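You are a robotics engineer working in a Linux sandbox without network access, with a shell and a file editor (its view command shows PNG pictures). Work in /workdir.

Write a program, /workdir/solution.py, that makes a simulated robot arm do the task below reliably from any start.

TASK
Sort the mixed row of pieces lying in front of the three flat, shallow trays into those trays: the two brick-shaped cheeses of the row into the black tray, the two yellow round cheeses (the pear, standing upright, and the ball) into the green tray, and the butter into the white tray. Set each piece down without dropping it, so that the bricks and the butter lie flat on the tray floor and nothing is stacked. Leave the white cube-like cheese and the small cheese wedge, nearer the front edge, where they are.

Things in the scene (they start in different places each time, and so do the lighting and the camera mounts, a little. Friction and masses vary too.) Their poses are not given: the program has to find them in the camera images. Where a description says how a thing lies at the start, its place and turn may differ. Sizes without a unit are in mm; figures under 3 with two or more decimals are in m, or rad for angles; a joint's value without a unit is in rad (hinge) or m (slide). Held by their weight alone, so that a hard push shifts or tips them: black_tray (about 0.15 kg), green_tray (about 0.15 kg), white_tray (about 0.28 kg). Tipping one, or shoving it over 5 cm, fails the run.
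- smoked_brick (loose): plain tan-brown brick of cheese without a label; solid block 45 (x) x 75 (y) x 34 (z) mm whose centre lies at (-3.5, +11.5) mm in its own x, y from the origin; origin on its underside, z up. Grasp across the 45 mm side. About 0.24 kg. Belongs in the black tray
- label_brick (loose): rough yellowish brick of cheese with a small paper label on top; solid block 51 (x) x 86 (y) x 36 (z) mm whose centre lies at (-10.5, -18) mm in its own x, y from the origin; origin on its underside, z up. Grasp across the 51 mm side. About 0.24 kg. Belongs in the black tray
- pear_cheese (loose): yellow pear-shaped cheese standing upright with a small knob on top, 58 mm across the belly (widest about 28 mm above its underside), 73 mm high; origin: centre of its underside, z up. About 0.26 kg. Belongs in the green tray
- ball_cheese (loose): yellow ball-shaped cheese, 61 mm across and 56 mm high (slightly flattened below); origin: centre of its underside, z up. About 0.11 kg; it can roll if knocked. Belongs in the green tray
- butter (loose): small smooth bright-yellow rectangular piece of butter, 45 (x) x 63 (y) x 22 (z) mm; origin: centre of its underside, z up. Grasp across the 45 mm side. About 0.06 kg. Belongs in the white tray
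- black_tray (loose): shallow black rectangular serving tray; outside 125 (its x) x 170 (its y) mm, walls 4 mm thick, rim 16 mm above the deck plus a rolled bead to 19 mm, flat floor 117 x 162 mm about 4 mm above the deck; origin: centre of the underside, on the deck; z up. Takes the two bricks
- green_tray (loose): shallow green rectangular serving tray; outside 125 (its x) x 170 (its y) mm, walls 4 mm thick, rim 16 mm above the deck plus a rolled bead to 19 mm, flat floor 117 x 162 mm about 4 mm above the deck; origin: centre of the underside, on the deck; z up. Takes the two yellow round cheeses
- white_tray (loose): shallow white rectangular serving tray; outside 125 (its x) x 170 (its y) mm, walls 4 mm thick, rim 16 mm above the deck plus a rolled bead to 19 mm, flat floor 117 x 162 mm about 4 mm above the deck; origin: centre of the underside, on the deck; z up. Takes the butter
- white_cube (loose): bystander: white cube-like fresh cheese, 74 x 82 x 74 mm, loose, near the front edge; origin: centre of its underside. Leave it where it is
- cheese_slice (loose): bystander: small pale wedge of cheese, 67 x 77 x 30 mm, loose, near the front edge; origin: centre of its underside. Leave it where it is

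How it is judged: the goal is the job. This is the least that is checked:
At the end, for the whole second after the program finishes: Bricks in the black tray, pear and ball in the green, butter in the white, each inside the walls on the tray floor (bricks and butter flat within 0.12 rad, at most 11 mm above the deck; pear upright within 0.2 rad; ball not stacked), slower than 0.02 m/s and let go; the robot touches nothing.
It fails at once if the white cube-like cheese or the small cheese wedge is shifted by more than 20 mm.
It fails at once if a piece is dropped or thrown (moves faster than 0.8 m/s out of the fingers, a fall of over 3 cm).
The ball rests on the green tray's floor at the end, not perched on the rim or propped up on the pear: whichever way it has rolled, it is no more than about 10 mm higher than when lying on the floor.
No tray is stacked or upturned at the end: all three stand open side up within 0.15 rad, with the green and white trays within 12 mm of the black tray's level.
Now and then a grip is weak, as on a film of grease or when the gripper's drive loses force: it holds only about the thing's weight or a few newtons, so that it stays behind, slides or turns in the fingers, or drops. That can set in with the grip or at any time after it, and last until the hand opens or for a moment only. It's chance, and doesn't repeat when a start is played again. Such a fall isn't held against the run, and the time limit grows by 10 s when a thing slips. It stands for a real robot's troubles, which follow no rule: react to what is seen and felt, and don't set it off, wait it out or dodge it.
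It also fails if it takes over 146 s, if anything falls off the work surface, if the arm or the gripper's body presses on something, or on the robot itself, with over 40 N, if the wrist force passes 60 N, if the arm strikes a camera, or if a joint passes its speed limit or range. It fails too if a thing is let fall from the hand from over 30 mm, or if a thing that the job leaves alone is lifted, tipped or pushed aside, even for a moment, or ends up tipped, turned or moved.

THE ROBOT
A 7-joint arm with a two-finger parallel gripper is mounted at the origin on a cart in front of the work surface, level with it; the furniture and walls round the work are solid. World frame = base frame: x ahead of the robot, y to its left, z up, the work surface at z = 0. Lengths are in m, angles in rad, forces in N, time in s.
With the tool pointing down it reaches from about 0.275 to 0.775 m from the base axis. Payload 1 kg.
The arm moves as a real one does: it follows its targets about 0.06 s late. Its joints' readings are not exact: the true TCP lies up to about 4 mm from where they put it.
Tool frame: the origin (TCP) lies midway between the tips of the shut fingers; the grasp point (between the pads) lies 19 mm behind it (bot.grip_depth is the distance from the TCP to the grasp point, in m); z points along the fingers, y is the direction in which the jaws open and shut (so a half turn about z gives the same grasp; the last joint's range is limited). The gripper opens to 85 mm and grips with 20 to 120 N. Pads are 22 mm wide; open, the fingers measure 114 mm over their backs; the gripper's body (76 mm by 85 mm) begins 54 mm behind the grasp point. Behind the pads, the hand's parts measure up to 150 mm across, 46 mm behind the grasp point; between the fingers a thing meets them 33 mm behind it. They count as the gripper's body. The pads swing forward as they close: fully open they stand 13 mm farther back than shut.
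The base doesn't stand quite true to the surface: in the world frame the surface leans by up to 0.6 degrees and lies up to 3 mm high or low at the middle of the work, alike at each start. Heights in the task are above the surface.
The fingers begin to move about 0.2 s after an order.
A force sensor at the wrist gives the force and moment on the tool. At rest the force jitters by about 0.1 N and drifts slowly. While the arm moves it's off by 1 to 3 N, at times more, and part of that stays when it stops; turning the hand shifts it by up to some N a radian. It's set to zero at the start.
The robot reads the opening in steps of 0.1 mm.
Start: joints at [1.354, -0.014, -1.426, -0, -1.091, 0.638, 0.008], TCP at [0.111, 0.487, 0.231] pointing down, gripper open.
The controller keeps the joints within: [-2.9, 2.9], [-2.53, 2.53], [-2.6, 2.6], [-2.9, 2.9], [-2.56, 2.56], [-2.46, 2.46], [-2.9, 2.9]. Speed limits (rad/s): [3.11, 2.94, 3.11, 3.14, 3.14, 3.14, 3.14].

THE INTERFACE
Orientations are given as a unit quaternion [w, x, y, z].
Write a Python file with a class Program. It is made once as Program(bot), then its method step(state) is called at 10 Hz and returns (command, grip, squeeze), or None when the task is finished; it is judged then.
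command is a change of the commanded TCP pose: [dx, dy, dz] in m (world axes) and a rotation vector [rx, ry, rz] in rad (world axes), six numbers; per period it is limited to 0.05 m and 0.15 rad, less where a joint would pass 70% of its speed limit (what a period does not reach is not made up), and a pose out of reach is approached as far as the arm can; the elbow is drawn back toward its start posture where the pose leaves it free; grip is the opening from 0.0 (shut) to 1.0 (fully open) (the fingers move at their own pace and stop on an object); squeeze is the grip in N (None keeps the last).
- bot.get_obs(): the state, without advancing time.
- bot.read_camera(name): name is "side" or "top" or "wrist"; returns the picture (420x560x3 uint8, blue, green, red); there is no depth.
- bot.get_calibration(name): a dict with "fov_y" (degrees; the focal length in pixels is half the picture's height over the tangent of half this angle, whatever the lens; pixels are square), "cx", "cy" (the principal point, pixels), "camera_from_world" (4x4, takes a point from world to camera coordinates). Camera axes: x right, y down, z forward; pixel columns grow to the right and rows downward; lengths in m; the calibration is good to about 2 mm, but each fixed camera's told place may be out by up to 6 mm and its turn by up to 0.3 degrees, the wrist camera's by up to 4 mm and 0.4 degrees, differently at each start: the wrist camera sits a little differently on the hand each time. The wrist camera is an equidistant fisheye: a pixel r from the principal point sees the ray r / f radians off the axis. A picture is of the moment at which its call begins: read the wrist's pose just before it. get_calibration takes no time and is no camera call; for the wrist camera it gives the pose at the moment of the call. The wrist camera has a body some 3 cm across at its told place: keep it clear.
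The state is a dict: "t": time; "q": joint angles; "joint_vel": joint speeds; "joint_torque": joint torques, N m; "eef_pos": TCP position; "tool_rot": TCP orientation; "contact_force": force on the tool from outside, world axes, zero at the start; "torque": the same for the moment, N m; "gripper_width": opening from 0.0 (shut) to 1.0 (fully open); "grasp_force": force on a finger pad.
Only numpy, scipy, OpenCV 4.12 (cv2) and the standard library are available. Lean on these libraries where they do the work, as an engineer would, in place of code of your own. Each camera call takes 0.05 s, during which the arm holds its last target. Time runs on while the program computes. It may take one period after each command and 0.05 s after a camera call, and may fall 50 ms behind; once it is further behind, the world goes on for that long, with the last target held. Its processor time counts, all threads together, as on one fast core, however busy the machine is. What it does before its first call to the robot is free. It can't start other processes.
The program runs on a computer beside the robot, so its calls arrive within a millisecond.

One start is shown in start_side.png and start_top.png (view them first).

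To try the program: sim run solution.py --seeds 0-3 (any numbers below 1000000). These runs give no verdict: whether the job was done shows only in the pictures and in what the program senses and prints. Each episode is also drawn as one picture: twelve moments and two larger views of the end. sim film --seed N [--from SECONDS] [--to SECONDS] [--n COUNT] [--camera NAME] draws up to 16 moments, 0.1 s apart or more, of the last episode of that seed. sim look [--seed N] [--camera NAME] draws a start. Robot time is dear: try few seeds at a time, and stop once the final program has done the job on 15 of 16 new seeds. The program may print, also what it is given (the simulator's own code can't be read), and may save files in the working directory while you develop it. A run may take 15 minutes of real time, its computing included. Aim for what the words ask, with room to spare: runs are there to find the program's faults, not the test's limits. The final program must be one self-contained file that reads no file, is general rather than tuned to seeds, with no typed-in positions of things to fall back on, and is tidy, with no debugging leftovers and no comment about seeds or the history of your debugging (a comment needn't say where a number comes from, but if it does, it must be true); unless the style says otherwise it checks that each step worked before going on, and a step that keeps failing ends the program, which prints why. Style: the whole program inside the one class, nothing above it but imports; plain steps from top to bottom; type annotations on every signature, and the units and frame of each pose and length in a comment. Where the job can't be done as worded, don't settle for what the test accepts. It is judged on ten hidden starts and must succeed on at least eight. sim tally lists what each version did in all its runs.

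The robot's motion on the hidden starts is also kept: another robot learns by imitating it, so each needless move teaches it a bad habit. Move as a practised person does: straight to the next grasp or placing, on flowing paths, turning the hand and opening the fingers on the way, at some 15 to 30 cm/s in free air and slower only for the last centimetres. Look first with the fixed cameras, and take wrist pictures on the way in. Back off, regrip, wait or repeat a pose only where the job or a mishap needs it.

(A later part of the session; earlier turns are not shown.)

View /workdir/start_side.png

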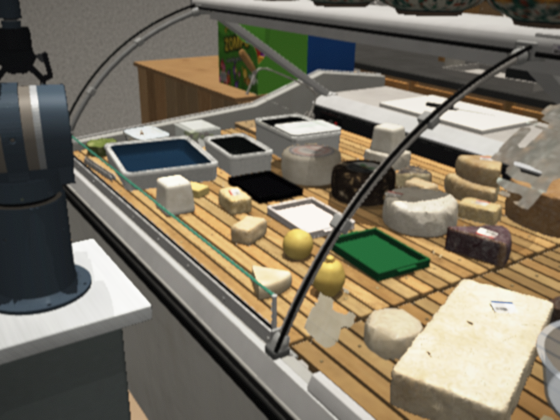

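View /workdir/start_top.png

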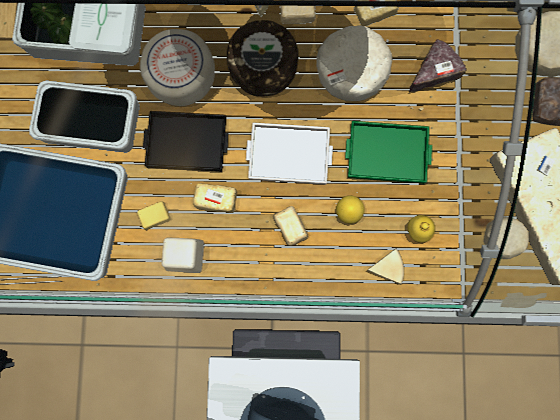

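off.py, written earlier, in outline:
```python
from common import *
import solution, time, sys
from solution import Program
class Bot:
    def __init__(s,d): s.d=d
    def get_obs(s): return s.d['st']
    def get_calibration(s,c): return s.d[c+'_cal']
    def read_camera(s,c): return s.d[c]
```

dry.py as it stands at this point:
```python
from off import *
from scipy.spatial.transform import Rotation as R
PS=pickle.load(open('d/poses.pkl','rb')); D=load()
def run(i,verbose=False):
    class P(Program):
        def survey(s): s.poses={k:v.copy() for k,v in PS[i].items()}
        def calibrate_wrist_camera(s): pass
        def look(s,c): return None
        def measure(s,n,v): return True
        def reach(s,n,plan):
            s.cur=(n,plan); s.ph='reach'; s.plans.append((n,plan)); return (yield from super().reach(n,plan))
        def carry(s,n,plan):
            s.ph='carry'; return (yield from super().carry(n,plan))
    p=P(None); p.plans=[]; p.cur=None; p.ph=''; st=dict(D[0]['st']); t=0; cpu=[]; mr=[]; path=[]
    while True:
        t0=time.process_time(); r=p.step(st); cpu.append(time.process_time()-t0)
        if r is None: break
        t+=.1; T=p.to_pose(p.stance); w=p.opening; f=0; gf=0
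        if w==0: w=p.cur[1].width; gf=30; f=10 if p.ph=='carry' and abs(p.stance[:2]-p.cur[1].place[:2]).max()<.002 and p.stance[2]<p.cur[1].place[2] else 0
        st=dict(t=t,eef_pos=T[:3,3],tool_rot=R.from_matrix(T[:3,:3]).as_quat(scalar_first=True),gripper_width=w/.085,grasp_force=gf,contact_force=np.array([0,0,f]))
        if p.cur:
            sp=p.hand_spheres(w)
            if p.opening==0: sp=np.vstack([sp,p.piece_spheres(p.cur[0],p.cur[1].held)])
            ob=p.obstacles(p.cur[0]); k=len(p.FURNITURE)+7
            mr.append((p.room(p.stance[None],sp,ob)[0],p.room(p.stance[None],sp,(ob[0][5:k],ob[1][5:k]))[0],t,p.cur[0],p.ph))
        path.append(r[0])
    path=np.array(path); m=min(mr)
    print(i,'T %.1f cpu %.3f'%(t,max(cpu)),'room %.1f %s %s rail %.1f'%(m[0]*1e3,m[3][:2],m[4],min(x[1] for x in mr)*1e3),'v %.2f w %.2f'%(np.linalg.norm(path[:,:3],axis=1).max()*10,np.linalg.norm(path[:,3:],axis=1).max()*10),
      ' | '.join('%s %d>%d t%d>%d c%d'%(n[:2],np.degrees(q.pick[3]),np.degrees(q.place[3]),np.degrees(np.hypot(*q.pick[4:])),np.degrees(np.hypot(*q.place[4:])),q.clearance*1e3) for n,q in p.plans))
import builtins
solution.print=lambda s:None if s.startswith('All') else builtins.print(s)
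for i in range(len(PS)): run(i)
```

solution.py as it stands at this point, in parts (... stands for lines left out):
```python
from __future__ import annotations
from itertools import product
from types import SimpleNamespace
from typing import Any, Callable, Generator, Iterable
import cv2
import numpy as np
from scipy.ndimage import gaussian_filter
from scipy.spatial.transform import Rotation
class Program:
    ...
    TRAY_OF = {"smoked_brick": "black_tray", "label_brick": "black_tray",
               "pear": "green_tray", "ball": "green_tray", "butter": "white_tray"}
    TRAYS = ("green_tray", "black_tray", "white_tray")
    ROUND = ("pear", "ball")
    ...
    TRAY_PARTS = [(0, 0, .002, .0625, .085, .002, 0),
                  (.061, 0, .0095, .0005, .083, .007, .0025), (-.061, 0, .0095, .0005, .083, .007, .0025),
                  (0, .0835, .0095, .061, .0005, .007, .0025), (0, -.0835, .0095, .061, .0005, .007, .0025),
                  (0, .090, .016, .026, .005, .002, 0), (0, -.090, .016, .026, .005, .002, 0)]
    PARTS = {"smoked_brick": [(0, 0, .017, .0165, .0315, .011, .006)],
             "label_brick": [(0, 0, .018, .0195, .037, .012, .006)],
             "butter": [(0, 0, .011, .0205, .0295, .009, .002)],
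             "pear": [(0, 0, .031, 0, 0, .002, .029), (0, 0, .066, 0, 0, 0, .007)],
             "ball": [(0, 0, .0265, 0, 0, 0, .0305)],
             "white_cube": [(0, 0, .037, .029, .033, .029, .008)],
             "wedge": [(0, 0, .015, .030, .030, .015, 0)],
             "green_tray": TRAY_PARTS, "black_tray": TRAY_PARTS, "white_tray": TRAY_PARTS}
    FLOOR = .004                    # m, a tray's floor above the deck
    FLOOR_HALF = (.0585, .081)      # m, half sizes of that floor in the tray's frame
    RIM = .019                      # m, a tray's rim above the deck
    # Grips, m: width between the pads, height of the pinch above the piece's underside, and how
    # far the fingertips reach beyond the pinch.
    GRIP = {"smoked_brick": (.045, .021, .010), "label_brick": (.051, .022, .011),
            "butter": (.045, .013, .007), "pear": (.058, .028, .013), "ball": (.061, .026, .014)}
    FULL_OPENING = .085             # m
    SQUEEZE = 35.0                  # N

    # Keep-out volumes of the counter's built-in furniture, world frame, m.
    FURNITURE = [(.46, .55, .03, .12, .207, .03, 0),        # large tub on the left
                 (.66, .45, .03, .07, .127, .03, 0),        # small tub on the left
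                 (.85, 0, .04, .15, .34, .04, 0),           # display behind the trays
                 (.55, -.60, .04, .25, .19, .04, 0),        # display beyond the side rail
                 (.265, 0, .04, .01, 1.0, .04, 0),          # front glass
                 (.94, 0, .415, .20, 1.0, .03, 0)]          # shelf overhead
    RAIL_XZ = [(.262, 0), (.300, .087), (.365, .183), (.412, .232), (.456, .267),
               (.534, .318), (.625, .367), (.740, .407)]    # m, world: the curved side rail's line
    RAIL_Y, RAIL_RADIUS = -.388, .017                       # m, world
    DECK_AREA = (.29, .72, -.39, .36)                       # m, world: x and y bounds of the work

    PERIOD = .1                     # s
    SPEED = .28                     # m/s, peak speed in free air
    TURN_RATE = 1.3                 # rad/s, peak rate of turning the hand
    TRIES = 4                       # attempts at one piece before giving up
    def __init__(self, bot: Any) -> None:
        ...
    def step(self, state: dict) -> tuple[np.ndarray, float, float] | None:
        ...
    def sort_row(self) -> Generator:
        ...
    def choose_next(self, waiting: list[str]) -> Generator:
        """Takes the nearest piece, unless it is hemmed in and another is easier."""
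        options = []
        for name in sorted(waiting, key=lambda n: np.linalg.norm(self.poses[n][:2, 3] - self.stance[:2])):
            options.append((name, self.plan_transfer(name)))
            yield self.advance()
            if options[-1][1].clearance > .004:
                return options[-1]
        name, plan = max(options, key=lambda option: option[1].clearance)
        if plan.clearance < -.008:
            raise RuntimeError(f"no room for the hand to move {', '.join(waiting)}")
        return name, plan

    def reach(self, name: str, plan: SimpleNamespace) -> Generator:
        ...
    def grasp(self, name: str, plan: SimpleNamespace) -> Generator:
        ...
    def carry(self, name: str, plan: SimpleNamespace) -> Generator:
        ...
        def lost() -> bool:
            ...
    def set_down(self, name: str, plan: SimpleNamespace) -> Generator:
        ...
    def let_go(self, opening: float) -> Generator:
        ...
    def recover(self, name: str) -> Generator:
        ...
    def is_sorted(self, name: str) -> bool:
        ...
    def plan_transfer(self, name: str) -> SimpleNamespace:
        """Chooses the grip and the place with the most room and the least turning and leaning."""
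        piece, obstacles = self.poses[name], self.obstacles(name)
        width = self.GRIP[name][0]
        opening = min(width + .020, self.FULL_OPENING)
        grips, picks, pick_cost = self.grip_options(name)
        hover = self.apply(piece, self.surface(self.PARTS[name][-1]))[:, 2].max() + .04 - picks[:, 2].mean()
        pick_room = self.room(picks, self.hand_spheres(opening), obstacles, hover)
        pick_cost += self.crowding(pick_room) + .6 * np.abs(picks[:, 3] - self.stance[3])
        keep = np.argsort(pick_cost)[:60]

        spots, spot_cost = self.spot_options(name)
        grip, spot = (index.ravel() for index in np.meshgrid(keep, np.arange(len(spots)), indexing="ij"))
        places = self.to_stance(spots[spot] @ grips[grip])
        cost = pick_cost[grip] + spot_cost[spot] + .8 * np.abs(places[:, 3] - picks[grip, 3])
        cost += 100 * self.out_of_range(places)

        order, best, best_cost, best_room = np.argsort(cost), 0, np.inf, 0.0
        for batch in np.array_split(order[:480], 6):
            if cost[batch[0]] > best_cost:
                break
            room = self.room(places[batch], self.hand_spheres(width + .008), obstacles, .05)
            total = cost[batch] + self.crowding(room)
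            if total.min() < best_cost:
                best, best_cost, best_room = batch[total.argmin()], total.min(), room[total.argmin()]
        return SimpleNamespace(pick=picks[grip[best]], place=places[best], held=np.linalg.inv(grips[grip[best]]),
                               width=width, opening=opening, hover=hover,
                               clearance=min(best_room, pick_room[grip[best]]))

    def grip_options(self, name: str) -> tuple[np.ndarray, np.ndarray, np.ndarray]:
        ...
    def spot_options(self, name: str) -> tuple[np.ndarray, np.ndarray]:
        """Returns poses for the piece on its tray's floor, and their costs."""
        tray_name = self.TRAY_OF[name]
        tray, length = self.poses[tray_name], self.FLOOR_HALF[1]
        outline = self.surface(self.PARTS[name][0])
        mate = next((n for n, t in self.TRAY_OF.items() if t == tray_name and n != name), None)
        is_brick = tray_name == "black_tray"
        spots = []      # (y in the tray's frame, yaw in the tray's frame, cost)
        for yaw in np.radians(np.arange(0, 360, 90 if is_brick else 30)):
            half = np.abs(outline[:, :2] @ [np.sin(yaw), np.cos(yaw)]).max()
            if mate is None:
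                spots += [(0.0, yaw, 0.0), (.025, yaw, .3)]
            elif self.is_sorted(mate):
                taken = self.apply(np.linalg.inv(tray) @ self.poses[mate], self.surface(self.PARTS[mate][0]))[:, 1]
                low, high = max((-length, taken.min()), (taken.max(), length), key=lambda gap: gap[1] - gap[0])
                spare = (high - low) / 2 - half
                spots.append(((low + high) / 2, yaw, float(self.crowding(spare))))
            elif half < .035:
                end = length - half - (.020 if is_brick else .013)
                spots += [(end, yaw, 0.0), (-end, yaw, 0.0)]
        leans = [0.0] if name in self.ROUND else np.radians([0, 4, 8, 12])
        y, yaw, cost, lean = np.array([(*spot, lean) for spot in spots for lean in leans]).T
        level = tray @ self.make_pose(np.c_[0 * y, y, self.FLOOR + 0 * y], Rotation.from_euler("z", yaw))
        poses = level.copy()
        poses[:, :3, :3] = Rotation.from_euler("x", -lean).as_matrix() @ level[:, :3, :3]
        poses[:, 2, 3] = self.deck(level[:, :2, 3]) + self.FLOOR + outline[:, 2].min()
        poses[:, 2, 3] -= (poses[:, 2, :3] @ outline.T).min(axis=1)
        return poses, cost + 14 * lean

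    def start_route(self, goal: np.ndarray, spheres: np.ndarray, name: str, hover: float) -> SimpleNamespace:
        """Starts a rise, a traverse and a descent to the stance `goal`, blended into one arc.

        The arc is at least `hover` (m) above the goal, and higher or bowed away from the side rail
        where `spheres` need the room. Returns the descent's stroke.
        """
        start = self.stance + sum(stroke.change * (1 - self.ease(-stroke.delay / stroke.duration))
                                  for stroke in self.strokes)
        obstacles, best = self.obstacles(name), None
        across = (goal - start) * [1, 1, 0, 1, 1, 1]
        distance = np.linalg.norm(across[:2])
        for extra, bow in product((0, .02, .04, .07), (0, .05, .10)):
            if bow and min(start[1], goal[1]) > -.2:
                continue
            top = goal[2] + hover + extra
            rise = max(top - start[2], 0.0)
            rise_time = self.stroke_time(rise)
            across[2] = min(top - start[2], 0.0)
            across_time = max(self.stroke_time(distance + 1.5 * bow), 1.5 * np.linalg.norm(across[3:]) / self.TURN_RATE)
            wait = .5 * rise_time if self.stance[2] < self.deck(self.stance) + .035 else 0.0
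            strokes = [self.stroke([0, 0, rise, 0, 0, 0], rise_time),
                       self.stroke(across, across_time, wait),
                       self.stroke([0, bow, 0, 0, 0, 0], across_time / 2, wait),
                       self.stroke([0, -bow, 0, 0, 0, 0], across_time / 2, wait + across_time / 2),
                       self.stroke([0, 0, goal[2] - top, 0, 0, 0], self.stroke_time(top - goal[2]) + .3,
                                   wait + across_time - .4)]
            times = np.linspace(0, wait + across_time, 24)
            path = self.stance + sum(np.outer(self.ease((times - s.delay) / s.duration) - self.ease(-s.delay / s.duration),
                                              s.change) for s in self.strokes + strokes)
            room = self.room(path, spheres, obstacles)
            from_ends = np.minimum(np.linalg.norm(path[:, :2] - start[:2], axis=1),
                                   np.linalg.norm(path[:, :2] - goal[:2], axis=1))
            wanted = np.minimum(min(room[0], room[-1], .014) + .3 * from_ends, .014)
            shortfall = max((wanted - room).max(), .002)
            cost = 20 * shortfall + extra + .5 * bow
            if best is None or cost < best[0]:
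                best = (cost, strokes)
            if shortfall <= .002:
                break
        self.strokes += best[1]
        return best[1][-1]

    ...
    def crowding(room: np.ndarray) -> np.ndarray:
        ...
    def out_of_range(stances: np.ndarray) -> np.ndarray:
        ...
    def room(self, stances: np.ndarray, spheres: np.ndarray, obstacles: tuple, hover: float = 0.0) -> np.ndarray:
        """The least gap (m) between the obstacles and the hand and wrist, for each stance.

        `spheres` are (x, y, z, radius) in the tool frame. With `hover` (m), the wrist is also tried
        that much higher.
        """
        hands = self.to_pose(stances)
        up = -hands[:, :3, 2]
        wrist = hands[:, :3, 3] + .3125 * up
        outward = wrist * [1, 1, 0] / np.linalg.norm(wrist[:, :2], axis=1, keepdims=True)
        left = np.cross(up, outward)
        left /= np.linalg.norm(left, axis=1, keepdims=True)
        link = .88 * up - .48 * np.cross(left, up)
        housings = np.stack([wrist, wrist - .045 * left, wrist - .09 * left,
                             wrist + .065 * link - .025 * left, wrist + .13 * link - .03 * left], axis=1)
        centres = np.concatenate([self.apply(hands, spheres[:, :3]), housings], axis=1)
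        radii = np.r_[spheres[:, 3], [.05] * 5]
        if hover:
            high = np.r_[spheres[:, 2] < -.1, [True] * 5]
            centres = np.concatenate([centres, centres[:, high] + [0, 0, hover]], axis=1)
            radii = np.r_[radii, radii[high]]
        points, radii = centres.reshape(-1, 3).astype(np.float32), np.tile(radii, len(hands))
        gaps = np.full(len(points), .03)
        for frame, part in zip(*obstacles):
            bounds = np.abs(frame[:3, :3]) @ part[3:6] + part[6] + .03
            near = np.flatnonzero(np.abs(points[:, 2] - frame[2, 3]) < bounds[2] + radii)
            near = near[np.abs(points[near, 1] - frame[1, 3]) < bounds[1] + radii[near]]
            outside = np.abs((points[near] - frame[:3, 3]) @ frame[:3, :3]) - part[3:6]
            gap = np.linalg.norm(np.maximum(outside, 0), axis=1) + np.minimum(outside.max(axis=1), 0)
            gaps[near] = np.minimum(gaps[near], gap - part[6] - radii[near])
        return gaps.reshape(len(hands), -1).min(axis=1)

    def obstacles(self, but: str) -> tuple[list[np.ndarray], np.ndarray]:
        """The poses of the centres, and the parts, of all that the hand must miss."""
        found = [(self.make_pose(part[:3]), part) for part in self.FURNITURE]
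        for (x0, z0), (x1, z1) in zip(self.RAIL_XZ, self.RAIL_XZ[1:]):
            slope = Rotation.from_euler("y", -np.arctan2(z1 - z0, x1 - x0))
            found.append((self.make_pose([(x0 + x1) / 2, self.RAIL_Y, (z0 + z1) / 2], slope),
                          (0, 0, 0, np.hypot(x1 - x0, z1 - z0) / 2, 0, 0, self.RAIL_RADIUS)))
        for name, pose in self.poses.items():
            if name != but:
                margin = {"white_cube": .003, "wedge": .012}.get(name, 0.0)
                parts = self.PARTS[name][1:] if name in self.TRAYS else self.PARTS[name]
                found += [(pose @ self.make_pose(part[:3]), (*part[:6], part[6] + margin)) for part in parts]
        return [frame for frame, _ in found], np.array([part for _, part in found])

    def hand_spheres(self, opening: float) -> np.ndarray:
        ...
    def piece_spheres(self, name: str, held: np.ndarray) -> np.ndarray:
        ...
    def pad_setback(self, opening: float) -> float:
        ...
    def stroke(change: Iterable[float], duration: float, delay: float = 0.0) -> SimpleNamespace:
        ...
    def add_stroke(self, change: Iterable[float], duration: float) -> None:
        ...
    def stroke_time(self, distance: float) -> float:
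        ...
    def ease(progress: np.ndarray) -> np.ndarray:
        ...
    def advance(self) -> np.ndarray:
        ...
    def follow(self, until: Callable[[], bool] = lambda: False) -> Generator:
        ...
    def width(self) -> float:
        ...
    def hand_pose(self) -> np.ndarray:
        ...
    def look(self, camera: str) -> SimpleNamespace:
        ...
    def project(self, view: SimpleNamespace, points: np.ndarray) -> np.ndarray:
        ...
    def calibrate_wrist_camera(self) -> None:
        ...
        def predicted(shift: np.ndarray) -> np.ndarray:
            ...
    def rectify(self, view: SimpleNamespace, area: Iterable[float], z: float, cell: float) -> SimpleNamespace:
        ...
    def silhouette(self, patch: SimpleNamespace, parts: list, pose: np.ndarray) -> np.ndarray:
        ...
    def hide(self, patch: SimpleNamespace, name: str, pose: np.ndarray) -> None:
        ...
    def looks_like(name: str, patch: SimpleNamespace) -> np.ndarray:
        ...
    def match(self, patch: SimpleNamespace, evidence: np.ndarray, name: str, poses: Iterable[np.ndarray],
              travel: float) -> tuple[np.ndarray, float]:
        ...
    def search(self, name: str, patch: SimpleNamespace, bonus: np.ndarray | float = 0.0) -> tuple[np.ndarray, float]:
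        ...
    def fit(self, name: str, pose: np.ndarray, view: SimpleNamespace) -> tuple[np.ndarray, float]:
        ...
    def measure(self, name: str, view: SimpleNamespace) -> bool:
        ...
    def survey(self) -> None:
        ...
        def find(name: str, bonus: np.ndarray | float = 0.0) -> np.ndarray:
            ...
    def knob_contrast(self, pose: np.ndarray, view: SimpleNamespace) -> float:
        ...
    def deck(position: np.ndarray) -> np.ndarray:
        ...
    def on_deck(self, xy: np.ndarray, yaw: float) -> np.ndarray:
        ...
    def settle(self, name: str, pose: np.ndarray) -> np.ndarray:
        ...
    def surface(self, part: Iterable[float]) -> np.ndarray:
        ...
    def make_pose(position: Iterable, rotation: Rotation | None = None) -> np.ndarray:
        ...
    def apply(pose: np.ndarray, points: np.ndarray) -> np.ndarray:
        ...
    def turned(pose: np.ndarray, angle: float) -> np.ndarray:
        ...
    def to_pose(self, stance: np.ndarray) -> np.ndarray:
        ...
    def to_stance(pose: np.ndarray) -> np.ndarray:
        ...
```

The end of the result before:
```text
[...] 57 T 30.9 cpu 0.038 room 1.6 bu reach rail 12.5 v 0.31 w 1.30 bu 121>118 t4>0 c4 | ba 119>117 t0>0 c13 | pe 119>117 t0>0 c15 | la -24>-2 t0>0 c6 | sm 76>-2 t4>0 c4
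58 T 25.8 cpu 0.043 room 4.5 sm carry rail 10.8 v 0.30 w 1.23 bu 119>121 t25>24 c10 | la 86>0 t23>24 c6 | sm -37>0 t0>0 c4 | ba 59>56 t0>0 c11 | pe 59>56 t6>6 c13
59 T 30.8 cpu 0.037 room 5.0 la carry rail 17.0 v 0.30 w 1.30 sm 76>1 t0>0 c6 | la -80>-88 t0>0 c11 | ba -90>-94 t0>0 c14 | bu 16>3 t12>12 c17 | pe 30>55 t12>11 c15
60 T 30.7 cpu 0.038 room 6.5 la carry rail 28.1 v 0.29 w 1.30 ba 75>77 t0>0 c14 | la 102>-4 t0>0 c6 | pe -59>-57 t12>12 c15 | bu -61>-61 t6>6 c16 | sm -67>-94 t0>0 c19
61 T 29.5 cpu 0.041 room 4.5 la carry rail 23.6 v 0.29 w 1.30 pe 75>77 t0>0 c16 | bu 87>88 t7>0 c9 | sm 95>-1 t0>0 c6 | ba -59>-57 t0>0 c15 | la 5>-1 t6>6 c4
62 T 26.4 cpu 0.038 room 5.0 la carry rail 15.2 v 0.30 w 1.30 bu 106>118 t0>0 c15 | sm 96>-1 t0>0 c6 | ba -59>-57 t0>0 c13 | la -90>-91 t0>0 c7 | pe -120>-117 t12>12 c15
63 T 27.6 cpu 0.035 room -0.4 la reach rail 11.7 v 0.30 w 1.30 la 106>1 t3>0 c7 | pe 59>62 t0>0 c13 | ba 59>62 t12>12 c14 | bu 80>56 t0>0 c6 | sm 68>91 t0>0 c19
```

```bash
cd /workdir; sed -i 's/^for i in range(len(PS)): run(i)/for i in (map(int,sys.argv[1:]) if sys.argv[1:] else range(len(PS))): run(i,len(sys.argv)>1)/; s/^        path.append(r\[0\])/        path.append(r[0])\n        if verbose and mr and mr[-1][0]<.003: print(mr[-1],p.stance,w)/' dry.py; python3 dry.py 45 24 33 14
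```

```text
(np.float64(-0.01445989060401911), np.float64(0.03), 3.0000000000000013, 'label_brick', 'reach') [ 0.482  0.313  0.012  1.48  -0.    -0.   ] 0.051
(np.float64(-0.01445989060401911), np.float64(0.03), 3.1000000000000014, 'label_brick', 'reach') [ 0.482  0.313  0.012  1.48  -0.    -0.   ] 0.051
(np.float64(-0.01445989060401911), np.float64(0.03), 3.2000000000000015, 'label_brick', 'carry') [ 0.482  0.313  0.016  1.48  -0.    -0.   ] 0.05099999999999999
(np.float64(-0.01445989060401911), np.float64(0.03), 3.3000000000000016, 'label_brick', 'carry') [ 0.482  0.313  0.025  1.48  -0.    -0.   ] 0.05099999999999999
(np.float64(-0.014065397262573187), np.float64(0.03), 3.4000000000000017, 'label_brick', 'carry') [ 0.482  0.312  0.037  1.478 -0.    -0.   ] 0.05099999999999999
(np.float64(-0.00930799293518061), np.float64(0.03), 3.5000000000000018, 'label_brick', 'carry') [ 0.484  0.307  0.047  1.453 -0.    -0.   ] 0.05099999999999999
(np.float64(0.00036166858673101175), np.float64(0.03), 3.600000000000002, 'label_brick', 'carry') [ 0.488  0.297  0.053  1.401 -0.    -0.   ] 0.05099999999999999
45 T 27.3 cpu 0.043 room -14.5 la reach rail 15.2 v 0.30 w 1.29 la 84>2 t0>0 c6 | ba 59>58 t0>0 c13 | pe 75>73 t0>0 c16 | bu 76>63 t0>0 c12 | sm 109>92 t6>6 c19
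(np.float64(0.00027697169939254213), np.float64(0.03), 24.200000000000074, 'smoked_brick', 'reach') [ 0.438 -0.235  0.027 -1.776 -0.073  0.158] 0.065
(np.float64(-0.0025916596130825227), np.float64(0.03), 24.300000000000075, 'smoked_brick', 'reach') [ 0.438 -0.235  0.02  -1.776 -0.073  0.158] 0.065
(np.float64(-0.004503016536908214), np.float64(0.03), 24.400000000000077, 'smoked_brick', 'reach') [ 0.438 -0.235  0.015 -1.776 -0.073  0.158] 0.065
(np.float64(-0.004922424107456573), np.float64(0.03), 24.500000000000078, 'smoked_brick', 'reach') [ 0.438 -0.235  0.015 -1.776 -0.073  0.158] 0.065
(np.float64(0.0029578951509284246), np.float64(0.03), 24.60000000000008, 'smoked_brick', 'reach') [ 0.438 -0.235  0.015 -1.776 -0.073  0.158] 0.045
(np.float64(0.0029578951509284246), np.float64(0.03), 24.70000000000008, 'smoked_brick', 'reach') [ 0.438 -0.235  0.015 -1.776 -0.073  0.158] 0.045
24 T 27.9 cpu 0.036 room -4.9 sm reach rail 19.9 v 0.29 w 1.30 ba 75>78 t0>0 c13 | la 64>-2 t0>0 c6 | pe -59>-56 t0>0 c15 | bu -98>-118 t11>12 c13 | sm -101>-92 t9>6 c-4
(np.float64(-0.0013625184196125548), np.float64(0.03), 3.0000000000000013, 'smoked_brick', 'reach') [ 0.455  0.267  0.013  1.148 -0.    -0.   ] 0.045
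(np.float64(-0.0013625184196125548), np.float64(0.03), 3.1000000000000014, 'smoked_brick', 'reach') [ 0.455  0.267  0.013  1.148 -0.    -0.   ] 0.045
(np.float64(-0.0014692609596537228), np.float64(0.03), 3.2000000000000015, 'smoked_brick', 'carry') [ 0.455  0.267  0.017  1.148 -0.    -0.   ] 0.04499999999999999
(np.float64(-0.0014692609596537228), np.float64(0.03), 3.3000000000000016, 'smoked_brick', 'carry') [ 0.455  0.267  0.026  1.148 -0.    -0.   ] 0.04499999999999999
(np.float64(-0.0013080077957546479), np.float64(0.03), 3.4000000000000017, 'smoked_brick', 'carry') [ 0.455  0.266  0.038  1.146 -0.    -0.   ] 0.04499999999999999
(np.float64(0.0013083667954438914), np.float64(0.03), 3.5000000000000018, 'smoked_brick', 'carry') [ 0.459  0.262  0.048  1.123 -0.    -0.   ] 0.04499999999999999
33 T 29.8 cpu 0.039 room -1.5 sm carry rail 17.1 v 0.30 w 1.29 sm 65>-3 t0>0 c6 | la 0>-3 t0>0 c4 | pe -59>-63 t0>0 c13 | bu -115>-122 t0>0 c20 | ba -105>-108 t12>12 c12
(np.float64(0.002755406765933291), np.float64(0.002755406765933291), 22.700000000000053, 'label_brick', 'carry') [ 0.622 -0.234  0.034 -0.049 -0.     0.   ] 0.05099999999999999
(np.float64(0.002828583110202551), np.float64(0.002828583110202551), 23.90000000000007, 'label_brick', 'carry') [ 0.622 -0.234  0.032 -0.049 -0.     0.   ] 0.05899999999999999
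14 T 31.1 cpu 0.037 room 2.8 la carry rail 2.8 v 0.29 w 1.30 pe 75>70 t0>0 c16 | bu 105>122 t0>0 c15 | sm 46>-2 t7>0 c6 | la 72>-2 t0>0 c4 | ba 29>55 t0>0 c11
```

```bash
cd /workdir; python3 - <<'E'
s=open('solution.py').read()
def rep(a,b):
    global s
    assert s.count(a)==1,a
    s=s.replace(a,b)
a=s.index('    # Keep-out volumes'); b=s.index('    RAIL_XZ')
s=s[:a]+'''    # Keep-out boxes round the counter's furniture: centre and half sizes (m, world), and yaw (rad).
    FURNITURE = [((.460, .550, .030), (.125, .196, .030), -.10),    # large tub on the left
                 ((.675, .445, .030), (.070, .120, .030), -.08),    # small tub on the left
                 ((.850, 0, .040), (.150, .340, .040), 0),          # display behind the trays
                 ((.550, -.600, .040), (.250, .190, .040), 0),      # display beyond the side rail
                 ((.265, 0, .040), (.010, 1.0, .040), 0),           # front glass
                 ((.935, 0, .415), (.200, 1.0, .035), 0)]           # shelf overhead
'''+s[b:]
rep("found = [(self.make_pose(part[:3]), part) for part in self.FURNITURE]",'''found = [(self.make_pose(centre, Rotation.from_euler("z", yaw)), (0, 0, 0, *half, 0))
                 for centre, half, yaw in self.FURNITURE]''')
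rep("-.388, .017 ","-.388, .020 ")
rep('''        gaps = np.full(len(points), .03)
        for frame, part in zip(*obstacles):''','''        gaps = np.full((len(obstacles[1]), len(points)), .03, np.float32)
        for row, frame, part in zip(gaps, *obstacles):''')
rep('''            gaps[near] = np.minimum(gaps[near], gap - part[6] - radii[near])
        return gaps.reshape(len(hands), -1).min(axis=1)''','''            row[near] = gap - part[6] - radii[near]
        return gaps.reshape(len(gaps), len(hands), -1).min(axis=2).T''')
rep("The least gap (m) between the obstacles and the hand and wrist, for each stance.","The gaps (m) that the hand and wrist leave, for each stance (rows) and obstacle (columns).")
rep("self.crowding(pick_room) + .6","self.crowding(pick_room).sum(axis=1) + .6")
rep("total = cost[batch] + self.crowding(room)","total = cost[batch] + self.crowding(room).sum(axis=1)")
rep("total.min(), room[total.argmin()]","total.min(), room[total.argmin()].min()")
rep("clearance=min(best_room, pick_room[grip[best]]))","cost=best_cost, clearance=min(best_room, pick_room[grip[best]].min()))")
rep("wanted = np.minimum(min(room[0], room[-1], .014) + .3 * from_ends, .014)","wanted = np.minimum(np.minimum(room[0], room[-1]) + .3 * from_ends[:, None], .014)")
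rep("float(self.crowding(spare))","float(2 * self.crowding(spare - .002))")
a=s.index('        """Takes the nearest piece'); b=s.index('        if plan.clearance < -.008')
s=s[:a]+'''        """Takes the nearest piece, unless it is hemmed in and another is easier."""
        distance = {name: np.linalg.norm(self.poses[name][:2, 3] - self.stance[:2]) for name in waiting}
        plans = {}
        for name in sorted(waiting, key=distance.get):
            plans[name] = self.plan_transfer(name)
            if plans[name].clearance > .002 and np.hypot(*plans[name].pick[4:]) < .25:
                break
            yield self.advance()
        name, plan = min(plans.items(), key=lambda option: option[1].cost + 2 * distance[option[0]])
'''+s[b:]
open('solution.py','w').write(s)
E
sed -i 's/p.room(p.stance\[None\],sp,ob)\[0\]/p.room(p.stance[None],sp,ob).min()/; s/ob\[1\]\[5:k\]))\[0\]/ob[1][5:k])).min()/' dry.py; OMP_NUM_THREADS=1 python3 dry.py | cut -c1-190
cat > wrap.txt <<'E'


import pickle, time, os
Base = Program
class Program(Base):
    def __init__(s, bot):
        super().__init__(bot); s.L=[]; s.V=[]; s.F=[]; s.ph=''; s.E=[]
    def step(s, st):
        t0=time.process_time()
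        try: r=super().step(st)
        except Exception:
            s.dump(); raise
        s.L.append(dict(st=st,stance=s.stance.copy(),ph=s.ph,cpu=time.process_time()-t0,op=s.opening))
        if r is None: s.dump()
        return r
    def dump(s):
        fin={c:s.bot.read_camera(c) for c in ('top','side','wrist')}
        tag='%08d'%(abs(hash(tuple(np.round(s.V[0].eye,5))))%10**8)
        pickle.dump(dict(L=s.L,V=s.V,F=s.F,E=s.E,fin=fin,poses=s.poses),open('/workdir/d/r%s.pkl'%tag,'wb')); print('tag',tag)
    def look(s,c):
        v=super().look(c); v.t=s.state['t']; v.ph=s.ph; v.poses=dict(s.poses); s.V.append(v); return v
    def fit(s,n,pose,v,*a,**k):
        r=super().fit(n,pose,v,*a,**k); s.F.append((n,pose,[i for i,x in enumerate(s.V) if x is v][0],r,s.ph)); return r
for _m in ('reach','grasp','carry','set_down','recover'):
    def _w(m):
        def f(s,n,*a):
            s.ph=m+' '+n; s.E.append((s.state['t'],m,n,a)); return (yield from getattr(Base,m)(s,n,*a))
        return f
    setattr(Program,_m,_w(_m))
E
cat > rep.py <<'E'
from off import *
import os
def ld(tag): return pickle.load(open(f'd/r{tag}.pkl','rb'))
def table(r,t0,t1):
    for l in r['L']:
        st=l['st']
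        if t0<=st['t']<=t1: print('%.2f'%st['t'],l['ph'][:14].ljust(14),(st['eef_pos']*1e3).round(1),(l['stance'][:3]*1e3).round(1),'F',st['contact_force'].round(1),'M',st['torque'].round(2),'w %.1f gf %.1f cpu %.3f'%(st['gripper_width']*85,st['grasp_force'],l['cpu']))
def sheet(r,out='m.png',cols=5,k=.6,sel=None):
    p=Program(None); ims=[]
    for i,v in enumerate(r['V']):
        fs=[f for f in r['F'] if f[2]==i]
        if not fs or (sel and not sel(v)): continue
        p.poses={}
        for f in sorted(fs,key=lambda f:f[3][1]): p.poses[f[0]]=f[3][0]
        im=draw(p,v); f=fs[-1]
        cv2.putText(im,'%.1f %s %.2f'%(v.t,v.ph,f[3][1]),(5,410),0,.8,(0,255,255),2); ims.append(im)
    ims+=[r['fin']['top'],r['fin']['side']]
    while len(ims)%cols: ims.append(0*ims[0])
    cv2.imwrite(out,cv2.resize(np.vstack([np.hstack(ims[i:i+cols]) for i in range(0,len(ims),cols)]),None,fx=k,fy=k,interpolation=cv2.INTER_AREA))
def fits(r):
    for n,p0,i,(p1,sc),ph in r['F']:
        if r['V'][i].is_wrist: print('%.1f'%r['V'][i].t,ph[:9],n,((p1-p0)[:3,3]*1e3).round(1),'%.1f'%np.degrees(np.arctan2(*(p1@p0.T*0+p1@np.linalg.inv(p0))[[1,0],0])),'%.2f'%sc)
if __name__=='__main__':
    r=ld(sys.argv[1]); sheet(r); fits(r)
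    if len(sys.argv)>2: table(r,float(sys.argv[2]),float(sys.argv[3]))
E
cat solution.py wrap.txt > dev.py; sim run dev.py --seeds 0-3
```

```text
0 T 28.3 cpu 0.041 room 3.8 la reach rail 13.9 v 0.30 w 1.30 la 64>-3 t0>0 c6 | ba -59>-58 t0>0 c13 | sm -72>-93 t6>6 c19 | pe -120>-118 t6>6 c13 | bu -114>-124 t12>12 c12
1 T 28.1 cpu 0.038 room 4.5 la carry rail 20.6 v 0.30 w 1.31 bu 103>89 t0>0 c10 | ba 105>102 t0>0 c11 | sm 76>0 t0>0 c6 | pe -59>-62 t12>12 c15 | la 59>0 t12>12 c4
2 T 27.6 cpu 0.038 room -2.4 la reach rail 14.5 v 0.30 w 1.30 la 105>4 t0>0 c6 | pe 59>58 t0>0 c13 | ba 59>58 t12>12 c14 | sm -30>4 t0>0 c4 | bu -79>-90 t0>0 c18
3 T 32.6 cpu 0.037 room 4.0 bu reach rail 28.8 v 0.29 w 1.30 ba 75>71 t0>0 c13 | sm -32>-4 t0>0 c6 | bu -93>-94 t12>11 c4 | la -96>-4 t3>0 c4 | pe -30>-63 t6>6 c15
4 T 27.5 cpu 0.038 room 4.5 la carry rail 22.0 v 0.30 w 1.30 ba 75>72 t0>0 c14 | pe 89>87 t0>0 c13 | bu 21>29 t0>0 c17 | sm -73>1 t6>6 c6 | la -62>1 t0>0 c4
5 T 27.7 cpu 0.031 room 6.6 la carry rail 14.7 v 0.29 w 1.31 ba 75>70 t0>0 c13 | la 96>-2 t12>12 c6 | sm 83>87 t6>6 c10 | bu 96>87 t0>0 c14 | pe 75>70 t0>0 c13
6 T 26.6 cpu 0.053 room 6.5 la carry rail 22.7 v 0.29 w 1.30 ba 75>73 t0>0 c14 | la 68>-1 t0>0 c6 | sm 72>88 t12>12 c15 | pe 89>88 t0>0 c16 | bu 68>63 t0>0 c11
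7 T 29.4 cpu 0.039 room 5.0 la carry rail 15.8 v 0.29 w 1.29 ba 75>79 t0>0 c14 | pe 75>79 t0>0 c16 | sm 42>-2 t0>0 c6 | bu 56>58 t4>0 c14 | la 73>87 t6>6 c11
8 T 28.5 cpu 0.043 room 6.1 la carry rail 12.9 v 0.29 w 1.30 ba 75>75 t0>0 c14 | pe 75>75 t12>12 c16 | bu 78>85 t6>6 c12 | la 99>1 t0>0 c6 | sm -69>-88 t0>0 c19
9 T 27.5 cpu 0.043 room 5.0 la carry rail 18.8 v 0.30 w 1.30 sm 70>-3 t0>0 c6 | la 78>86 t6>6 c17 | pe 89>92 t6>6 c16 | ba 89>92 t0>0 c13 | bu 111>118 t0>0 c14
10 T 32.5 cpu 0.037 room 5.0 la carry rail 18.9 v 0.30 w 1.30 sm 99>1 t0>0 c6 | ba 59>63 t0>0 c13 | pe 59>63 t0>0 c12 | la 111>91 t6>6 c16 | bu -55>-63 t6>6 c11
11 T 29.0 cpu 0.034 room 4.5 la carry rail 12.1 v 0.30 w 1.30 sm 105>-3 t0>0 c6 | ba -59>-63 t0>0 c13 | pe -59>-63 t6>6 c12 | la 5>-3 t8>0 c4 | bu 58>58 t24>24 c9
12 T 27.0 cpu 0.039 room 5.0 la carry rail 29.6 v 0.29 w 1.30 ba 75>71 t0>0 c11 | bu 110>118 t0>0 c20 | pe 119>116 t0>0 c11 | sm 87>-3 t0>0 c6 | la -73>-93 t6>6 c12
13 T 31.0 cpu 0.047 room 4.5 la carry rail 18.3 v 0.30 w 1.30 sm 103>3 t7>0 c7 | pe 59>62 t0>0 c13 | la 115>3 t0>0 c4 | ba -59>-57 t6>6 c14 | bu -75>-64 t6>6 c19
14 T 30.5 cpu 0.041 room 2.8 la carry rail 16.1 v 0.29 w 1.30 pe 75>70 t0>0 c16 | bu 105>122 t0>0 c15 | sm 46>-2 t7>0 c6 | la 72>-2 t0>4 c2 | ba 29>55 t6>6 c12
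15 T 25.8 cpu 0.038 room 4.5 sm carry rail 23.6 v 0.30 w 1.30 la 80>-3 t0>0 c6 | sm -21>-3 t0>0 c4 | ba -59>-61 t0>0 c13 | pe -59>-61 t6>6 c15 | bu -115>-117 t12>12 c19
16 T 27.9 cpu 0.035 room 6.1 la carry rail 24.8 v 0.29 w 1.30 pe 59>63 t0>0 c13 | bu 72>58 t24>24 c8 | la -58>-3 t0>0 c6 | sm -62>-93 t12>12 c15 | ba -59>-56 t6>6 c14
17 T 27.5 cpu 0.037 room 2.8 la carry rail 6.4 v 0.30 w 1.30 bu 51>31 t0>0 c29 | sm 79>1 t0>0 c6 | ba 59>58 t0>0 c13 | la -42>1 t0>4 c2 | pe -30>-61 t6>6 c15
18 T 28.3 cpu 0.037 room 4.5 la carry rail 18.0 v 0.29 w 1.30 ba 75>76 t0>0 c14 | pe 75>76 t6>6 c16 | sm 73>0 t6>6 c6 | la 70>0 t0>0 c4 | bu 59>62 t7>0 c7
19 T 26.5 cpu 0.037 room 7.5 sm carry rail 10.7 v 0.29 w 1.30 pe 75>76 t0>0 c11 | la 73>2 t7>0 c7 | sm 68>92 t6>6 c12 | bu 76>61 t0>0 c10 | ba 59>61 t0>0 c15
20 T 27.8 cpu 0.037 room 6.1 la carry rail 17.1 v 0.30 w 1.30 la 80>-4 t0>0 c6 | sm 81>85 t12>12 c10 | ba 59>58 t0>0 c12 | pe 59>58 t6>6 c12 | bu -34>-30 t6>6 c17
21 T 31.0 cpu 0.033 room 4.5 la carry rail 15.2 v 0.30 w 1.30 sm 86>-1 t0>0 c6 | pe -59>-59 t0>0 c13 | bu -79>-87 t0>0 c15 | ba -59>-59 t12>12 c13 | la -71>-1 t0>0 c4
22 T 29.1 cpu 0.039 room 6.5 la carry rail 18.9 v 0.30 w 1.29 la 65>-1 t0>0 c6 | bu 48>56 t0>0 c13 | sm 99>88 t12>11 c18 | pe 89>117 t6>6 c12 | ba 135>132 t0>0 c8
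23 T 28.4 cpu 0.039 room 5.0 la carry rail 17.9 v 0.30 w 1.29 sm 76>2 t0>0 c6 | ba -30>-55 t6>6 c13 | bu -113>-121 t0>0 c20 | pe -75>-70 t0>0 c16 | la -101>-87 t14>12 c8
24 T 27.4 cpu 0.036 room -4.9 sm reach rail 16.9 v 0.29 w 1.30 ba 75>78 t0>0 c14 | pe 75>78 t0>0 c16 | la 64>-2 t0>0 c6 | bu 81>61 t11>12 c13 | sm 78>87 t9>6 c-4
25 T 32.0 cpu 0.033 room 5.0 la carry rail 9.8 v 0.30 w 1.31 sm 69>-2 t18>18 c6 | pe 59>59 t6>6 c11 | ba 59>59 t0>0 c15 | bu 16>28 t0>0 c30 | la 3>87 t18>17 c17
26 T 28.6 cpu 0.042 room 2.6 la carry rail 11.6 v 0.30 w 1.30 sm 88>-1 t0>0 c6 | pe -59>-58 t0>0 c12 | ba -59>-58 t6>6 c12 | bu -117>-122 t0>0 c20 | la -2>-1 t12>12 c2
27 T 31.7 cpu 0.045 room 5.0 la carry rail 25.4 v 0.29 w 1.30 pe 75>79 t0>0 c16 | sm 98>2 t0>0 c6 | ba 29>64 t0>0 c15 | bu 74>61 t11>12 c10 | la 36>92 t25>24 c5
28 T 30.5 cpu 0.039 room 4.5 la carry rail 9.0 v 0.29 w 1.30 pe 59>57 t6>6 c11 | sm 102>-3 t0>0 c6 | bu 76>61 t0>0 c16 | la 103>-3 t0>0 c4 | ba -30>-62 t12>12 c13
29 T 31.2 cpu 0.048 room 4.5 la carry rail 15.7 v 0.29 w 1.30 pe 75>71 t0>0 c16 | sm 111>1 t0>0 c6 | ba -59>-63 t6>6 c11 | bu -73>-60 t11>12 c4 | la -70>1 t0>0 c4
30 T 30.1 cpu 0.038 room 6.1 la carry rail 16.3 v 0.29 w 1.30 ba 75>73 t0>0 c12 | la -19>0 t0>0 c6 | bu 85>85 t0>0 c16 | sm 61>89 t0>0 c16 | pe 105>103 t0>0 c11
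31 T 26.9 cpu 0.050 room 4.5 la carry rail 15.8 v 0.30 w 1.30 sm 87>2 t0>0 c6 | la 72>2 t0>0 c4 | pe 59>59 t0>0 c13 | ba 59>59 t12>12 c13 | bu 70>55 t0>0 c20
32 T 27.3 cpu 0.042 room 6.1 la carry rail 14.4 v 0.30 w 1.30 la 106>4 t0>0 c6 | sm -61>-85 t6>6 c14 | ba -105>-103 t6>6 c13 | pe -105>-103 t0>0 c16 | bu -69>-62 t0>0 c15
33 T 29.3 cpu 0.042 room -1.5 sm carry rail 12.1 v 0.30 w 1.29 sm 65>-3 t0>0 c6 | la 0>-3 t0>0 c4 | pe -59>-63 t0>0 c13 | bu -115>-122 t0>0 c20 | ba -105>-108 t12>12 c12
34 T 28.0 cpu 0.042 room 4.5 la carry rail 12.3 v 0.30 w 1.30 sm 90>-2 t7>0 c7 | ba -59>-56 t0>0 c13 | pe -59>-56 t0>0 c15 | la -60>-2 t0>0 c4 | bu 81>92 t6>6 c12
35 T 28.0 cpu 0.035 room 7.5 sm carry rail 11.2 v 0.29 w 1.30 ba 59>53 t0>0 c13 | la 70>-3 t7>0 c7 | sm 70>86 t0>0 c19 | bu 93>91 t0>0 c18 | pe 59>53 t0>0 c10
36 T 29.5 cpu 0.044 room 4.5 la carry rail 11.7 v 0.30 w 1.30 sm 62>2 t0>0 c6 | ba 59>58 t0>0 c13 | pe 59>58 t0>0 c15 | bu 77>29 t18>18 c7 | la 72>2 t0>0 c4
37 T 29.5 cpu 0.048 room 6.1 la carry rail 22.5 v 0.29 w 1.30 pe 75>73 t0>0 c12 | la 102>1 t0>0 c6 | sm -75>-88 t0>0 c17 | ba -90>-91 t0>0 c13 | bu -90>-88 t6>6 c12
38 T 28.2 cpu 0.036 room 6.1 la carry rail 19.7 v 0.30 w 1.30 bu 80>61 t0>0 c16 | la 105>-2 t0>0 c6 | sm 76>87 t6>6 c8 | ba 89>116 t6>6 c12 | pe 119>116 t0>0 c11
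39 T 27.9 cpu 0.051 room 0.5 la reach rail 16.8 v 0.30 w 1.30 la 78>-2 t0>0 c6 | ba -59>-62 t0>0 c13 | pe -59>-62 t0>0 c14 | sm -66>-92 t0>0 c15 | bu -111>-121 t6>6 c15
40 T 30.1 cpu 0.040 room 4.8 la reach rail 12.9 v 0.30 w 1.30 la 77>1 t0>0 c6 | sm -77>-88 t0>0 c12 | bu -91>-94 t0>0 c17 | ba -120>-121 t0>0 c11 | pe -120>-121 t0>0 c14
41 T 26.2 cpu 0.041 room 6.1 la carry rail 13.2 v 0.29 w 1.30 pe 59>63 t0>0 c13 | ba 59>63 t6>6 c11 | la 78>-2 t0>0 c6 | sm 77>87 t0>0 c19 | bu 24>31 t0>0 c13
42 T 29.2 cpu 0.043 room 6.5 la carry rail 26.6 v 0.29 w 1.30 ba 75>79 t0>0 c11 | bu 58>57 t0>0 c20 | pe 59>64 t12>12 c15 | la 81>4 t6>6 c6 | sm 66>94 t0>0 c11
43 T 28.8 cpu 0.042 room 5.0 la carry rail 23.4 v 0.30 w 1.30 bu 92>85 t0>0 c17 | sm 95>4 t0>0 c6 | pe -30>-57 t6>6 c13 | ba -59>-57 t0>0 c15 | la -114>-85 t14>11 c12
44 T 27.8 cpu 0.040 room 6.1 la carry rail 12.1 v 0.29 w 1.29 ba 75>76 t0>0 c14 | la 47>-1 t0>0 c6 | bu 59>58 t0>0 c20 | pe 59>61 t0>0 c15 | sm -60>-91 t6>6 c12
45 T 26.9 cpu 0.042 room -5.4 la reach rail 12.2 v 0.30 w 1.29 la 84>2 t0>0 c6 | ba 59>58 t0>0 c13 | pe 75>73 t0>0 c16 | bu 76>63 t0>0 c12 | sm 109>92 t6>6 c19
46 T 26.5 cpu 0.042 room -2.9 la reach rail 19.8 v 0.30 w 1.30 la 66>0 t0>0 c6 | bu -50>-57 t0>0 c20 | sm 35>0 t0>0 c4 | ba -59>-59 t0>0 c13 | pe -59>-59 t18>18 c15
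47 T 28.5 cpu 0.039 room 4.7 la reach rail 22.7 v 0.30 w 1.30 la 79>-2 t0>0 c6 | sm -66>-92 t6>6 c17 | ba -90>-90 t0>0 c12 | bu -83>-88 t0>0 c15 | pe -90>-90 t0>0 c13
48 T 29.8 cpu 0.044 room 4.3 sm carry rail 21.9 v 0.30 w 1.30 la 98>3 t4>0 c7 | bu 83>63 t0>0 c14 | sm -7>-86 t11>11 c4 | pe -59>-56 t6>6 c12 | ba -59>-56 t0>0 c13
49 T 30.1 cpu 0.049 room 4.5 sm carry rail 22.5 v 0.30 w 1.30 bu 62>61 t0>0 c13 | ba 59>62 t6>6 c10 | pe 45>47 t0>0 c9 | la -62>1 t0>0 c6 | sm -72>1 t6>6 c4
50 T 27.2 cpu 0.042 room 4.5 la carry rail 28.1 v 0.30 w 1.30 sm 86>1 t3>0 c6 | la 68>1 t3>0 c4 | ba 59>59 t0>0 c13 | pe 59>59 t0>0 c15 | bu 81>88 t11>11 c12
51 T 30.8 cpu 0.057 room 4.5 la carry rail 12.6 v 0.29 w 1.30 pe 59>59 t6>6 c12 | sm 96>3 t6>6 c6 | ba -14>-74 t18>18 c12 | bu -99>-91 t0>0 c16 | la -96>3 t4>0 c4
52 T 30.4 cpu 0.041 room 4.5 la carry rail 9.8 v 0.30 w 1.30 sm 101>0 t6>6 c6 | ba 59>57 t0>0 c13 | la -61>0 t0>0 c4 | bu -90>-92 t0>0 c17 | pe -90>-92 t24>24 c15
53 T 30.2 cpu 0.043 room 6.6 la carry rail 12.2 v 0.29 w 1.27 pe 75>73 t0>0 c16 | la 106>2 t4>0 c7 | ba -45>-76 t6>6 c12 | bu -92>-88 t18>18 c13 | sm -79>-87 t0>0 c7
54 T 26.4 cpu 0.039 room 5.3 sm reach rail 18.3 v 0.30 w 1.30 bu 69>57 t0>0 c14 | pe 59>56 t0>0 c13 | la 87>3 t0>0 c6 | sm 78>93 t6>6 c5 | ba 89>116 t6>6 c14
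55 T 31.7 cpu 0.044 room 4.5 la carry rail 17.7 v 0.30 w 1.30 sm 95>-6 t3>0 c6 | bu -83>-63 t0>0 c11 | ba -59>-62 t6>6 c12 | la -114>-6 t0>0 c4 | pe 0>57 t6>6 c13
56 T 26.9 cpu 0.045 room 4.5 la carry rail 21.2 v 0.30 w 1.30 sm 65>-2 t0>0 c6 | la -71>-2 t0>0 c4 | pe -59>-62 t0>0 c13 | ba -59>-62 t6>6 c14 | bu -61>-60 t6>6 c19
57 T 30.5 cpu 0.040 room 4.5 sm carry rail 17.0 v 0.31 w 1.30 bu 121>118 t0>0 c9 | ba 119>117 t0>0 c13 | pe 119>117 t0>0 c15 | la -24>-2 t0>0 c6 | sm 75>-2 t7>6 c4
58 T 30.0 cpu 0.037 room 4.5 la carry rail 7.9 v 0.30 w 1.30 bu 119>121 t25>24 c10 | sm -37>0 t0>0 c6 | ba 59>56 t0>0 c11 | pe 59>56 t6>6 c10 | la 86>0 t23>24 c4
59 T 29.4 cpu 0.043 room 4.5 la carry rail 14.0 v 0.30 w 1.30 sm 76>1 t0>0 c6 | la -80>1 t0>0 c4 | ba 29>55 t0>0 c13 | bu 16>3 t12>12 c14 | pe 30>55 t12>11 c15
60 T 30.2 cpu 0.044 room 6.5 la carry rail 25.1 v 0.29 w 1.30 ba 75>77 t0>0 c14 | la 102>-4 t0>0 c6 | pe -59>-57 t12>12 c15 | bu -61>-61 t6>6 c16 | sm -67>-94 t0>0 c19
61 T 30.9 cpu 0.047 room 4.5 la carry rail 20.6 v 0.29 w 1.30 pe 75>77 t0>0 c14 | bu 87>88 t7>0 c9 | sm 95>-1 t0>0 c6 | ba -59>-57 t0>0 c15 | la 5>-1 t6>6 c4
62 T 26.5 cpu 0.041 room 4.5 la carry rail 20.2 v 0.30 w 1.30 bu 106>118 t0>0 c15 | sm 96>-1 t0>0 c6 | ba -59>-57 t0>0 c13 | la -90>-1 t0>0 c4 | pe 59>62 t12>12 c15
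63 T 27.0 cpu 0.043 room 5.3 bu reach rail 21.2 v 0.30 w 1.30 la 106>1 t3>0 c7 | pe 59>62 t0>0 c13 | ba 59>62 t12>12 c14 | bu 80>56 t6>6 c5 | sm 68>91 t0>0 c19
seed 0: ran (9.92 s, 0.38 s of it while the program computed)
  peaks (forces smoothed over 0.04 s; joint_speed as a share of its limit): {'wrist_N': 19.7, 'joint_speed': 0.18}
  printed:
    8.5 s, label_brick: never touched the tray
    Stopped at 8.5 s: no recovery
    tag 05910980
seed 1: ran (22.18 s, 0.38 s of it while the program computed)
  peaks (forces smoothed over 0.04 s; joint_speed as a share of its limit): {'wrist_N': 35.23, 'joint_speed': 0.42}
  printed:
    20.7 s, ball: does not lie as it should in the tray
    Stopped at 20.7 s: no recovery
    tag 88686308
seed 2: ran (9.32 s, 0.32 s of it while the program computed)
  peaks (forces smoothed over 0.04 s; joint_speed as a share of its limit): {'wrist_N': 26.77, 'joint_speed': 0.19}
  printed:
    7.9 s, ball: does not lie as it should in the tray
    Stopped at 7.9 s: no recovery
    tag 04528017
seed 3: ran (17.61 s, 0.41 s of it while the program computed)
  peaks (forces smoothed over 0.04 s; joint_speed as a share of its limit): {'wrist_N': 36.32, 'joint_speed': 0.3}
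  printed:
    16.2 s, smoked_brick: slipped out of the fingers
    Stopped at 16.2 s: no recovery
    tag 98074245
seed 0 drawn, picture: /workdir/pics/film_21_0.png
seed 1 drawn, picture: /workdir/pics/film_21_1.png
seed 2 drawn, picture: /workdir/pics/film_21_2.png
seed 3 drawn, picture: /workdir/pics/film_21_3.png
4 run
```

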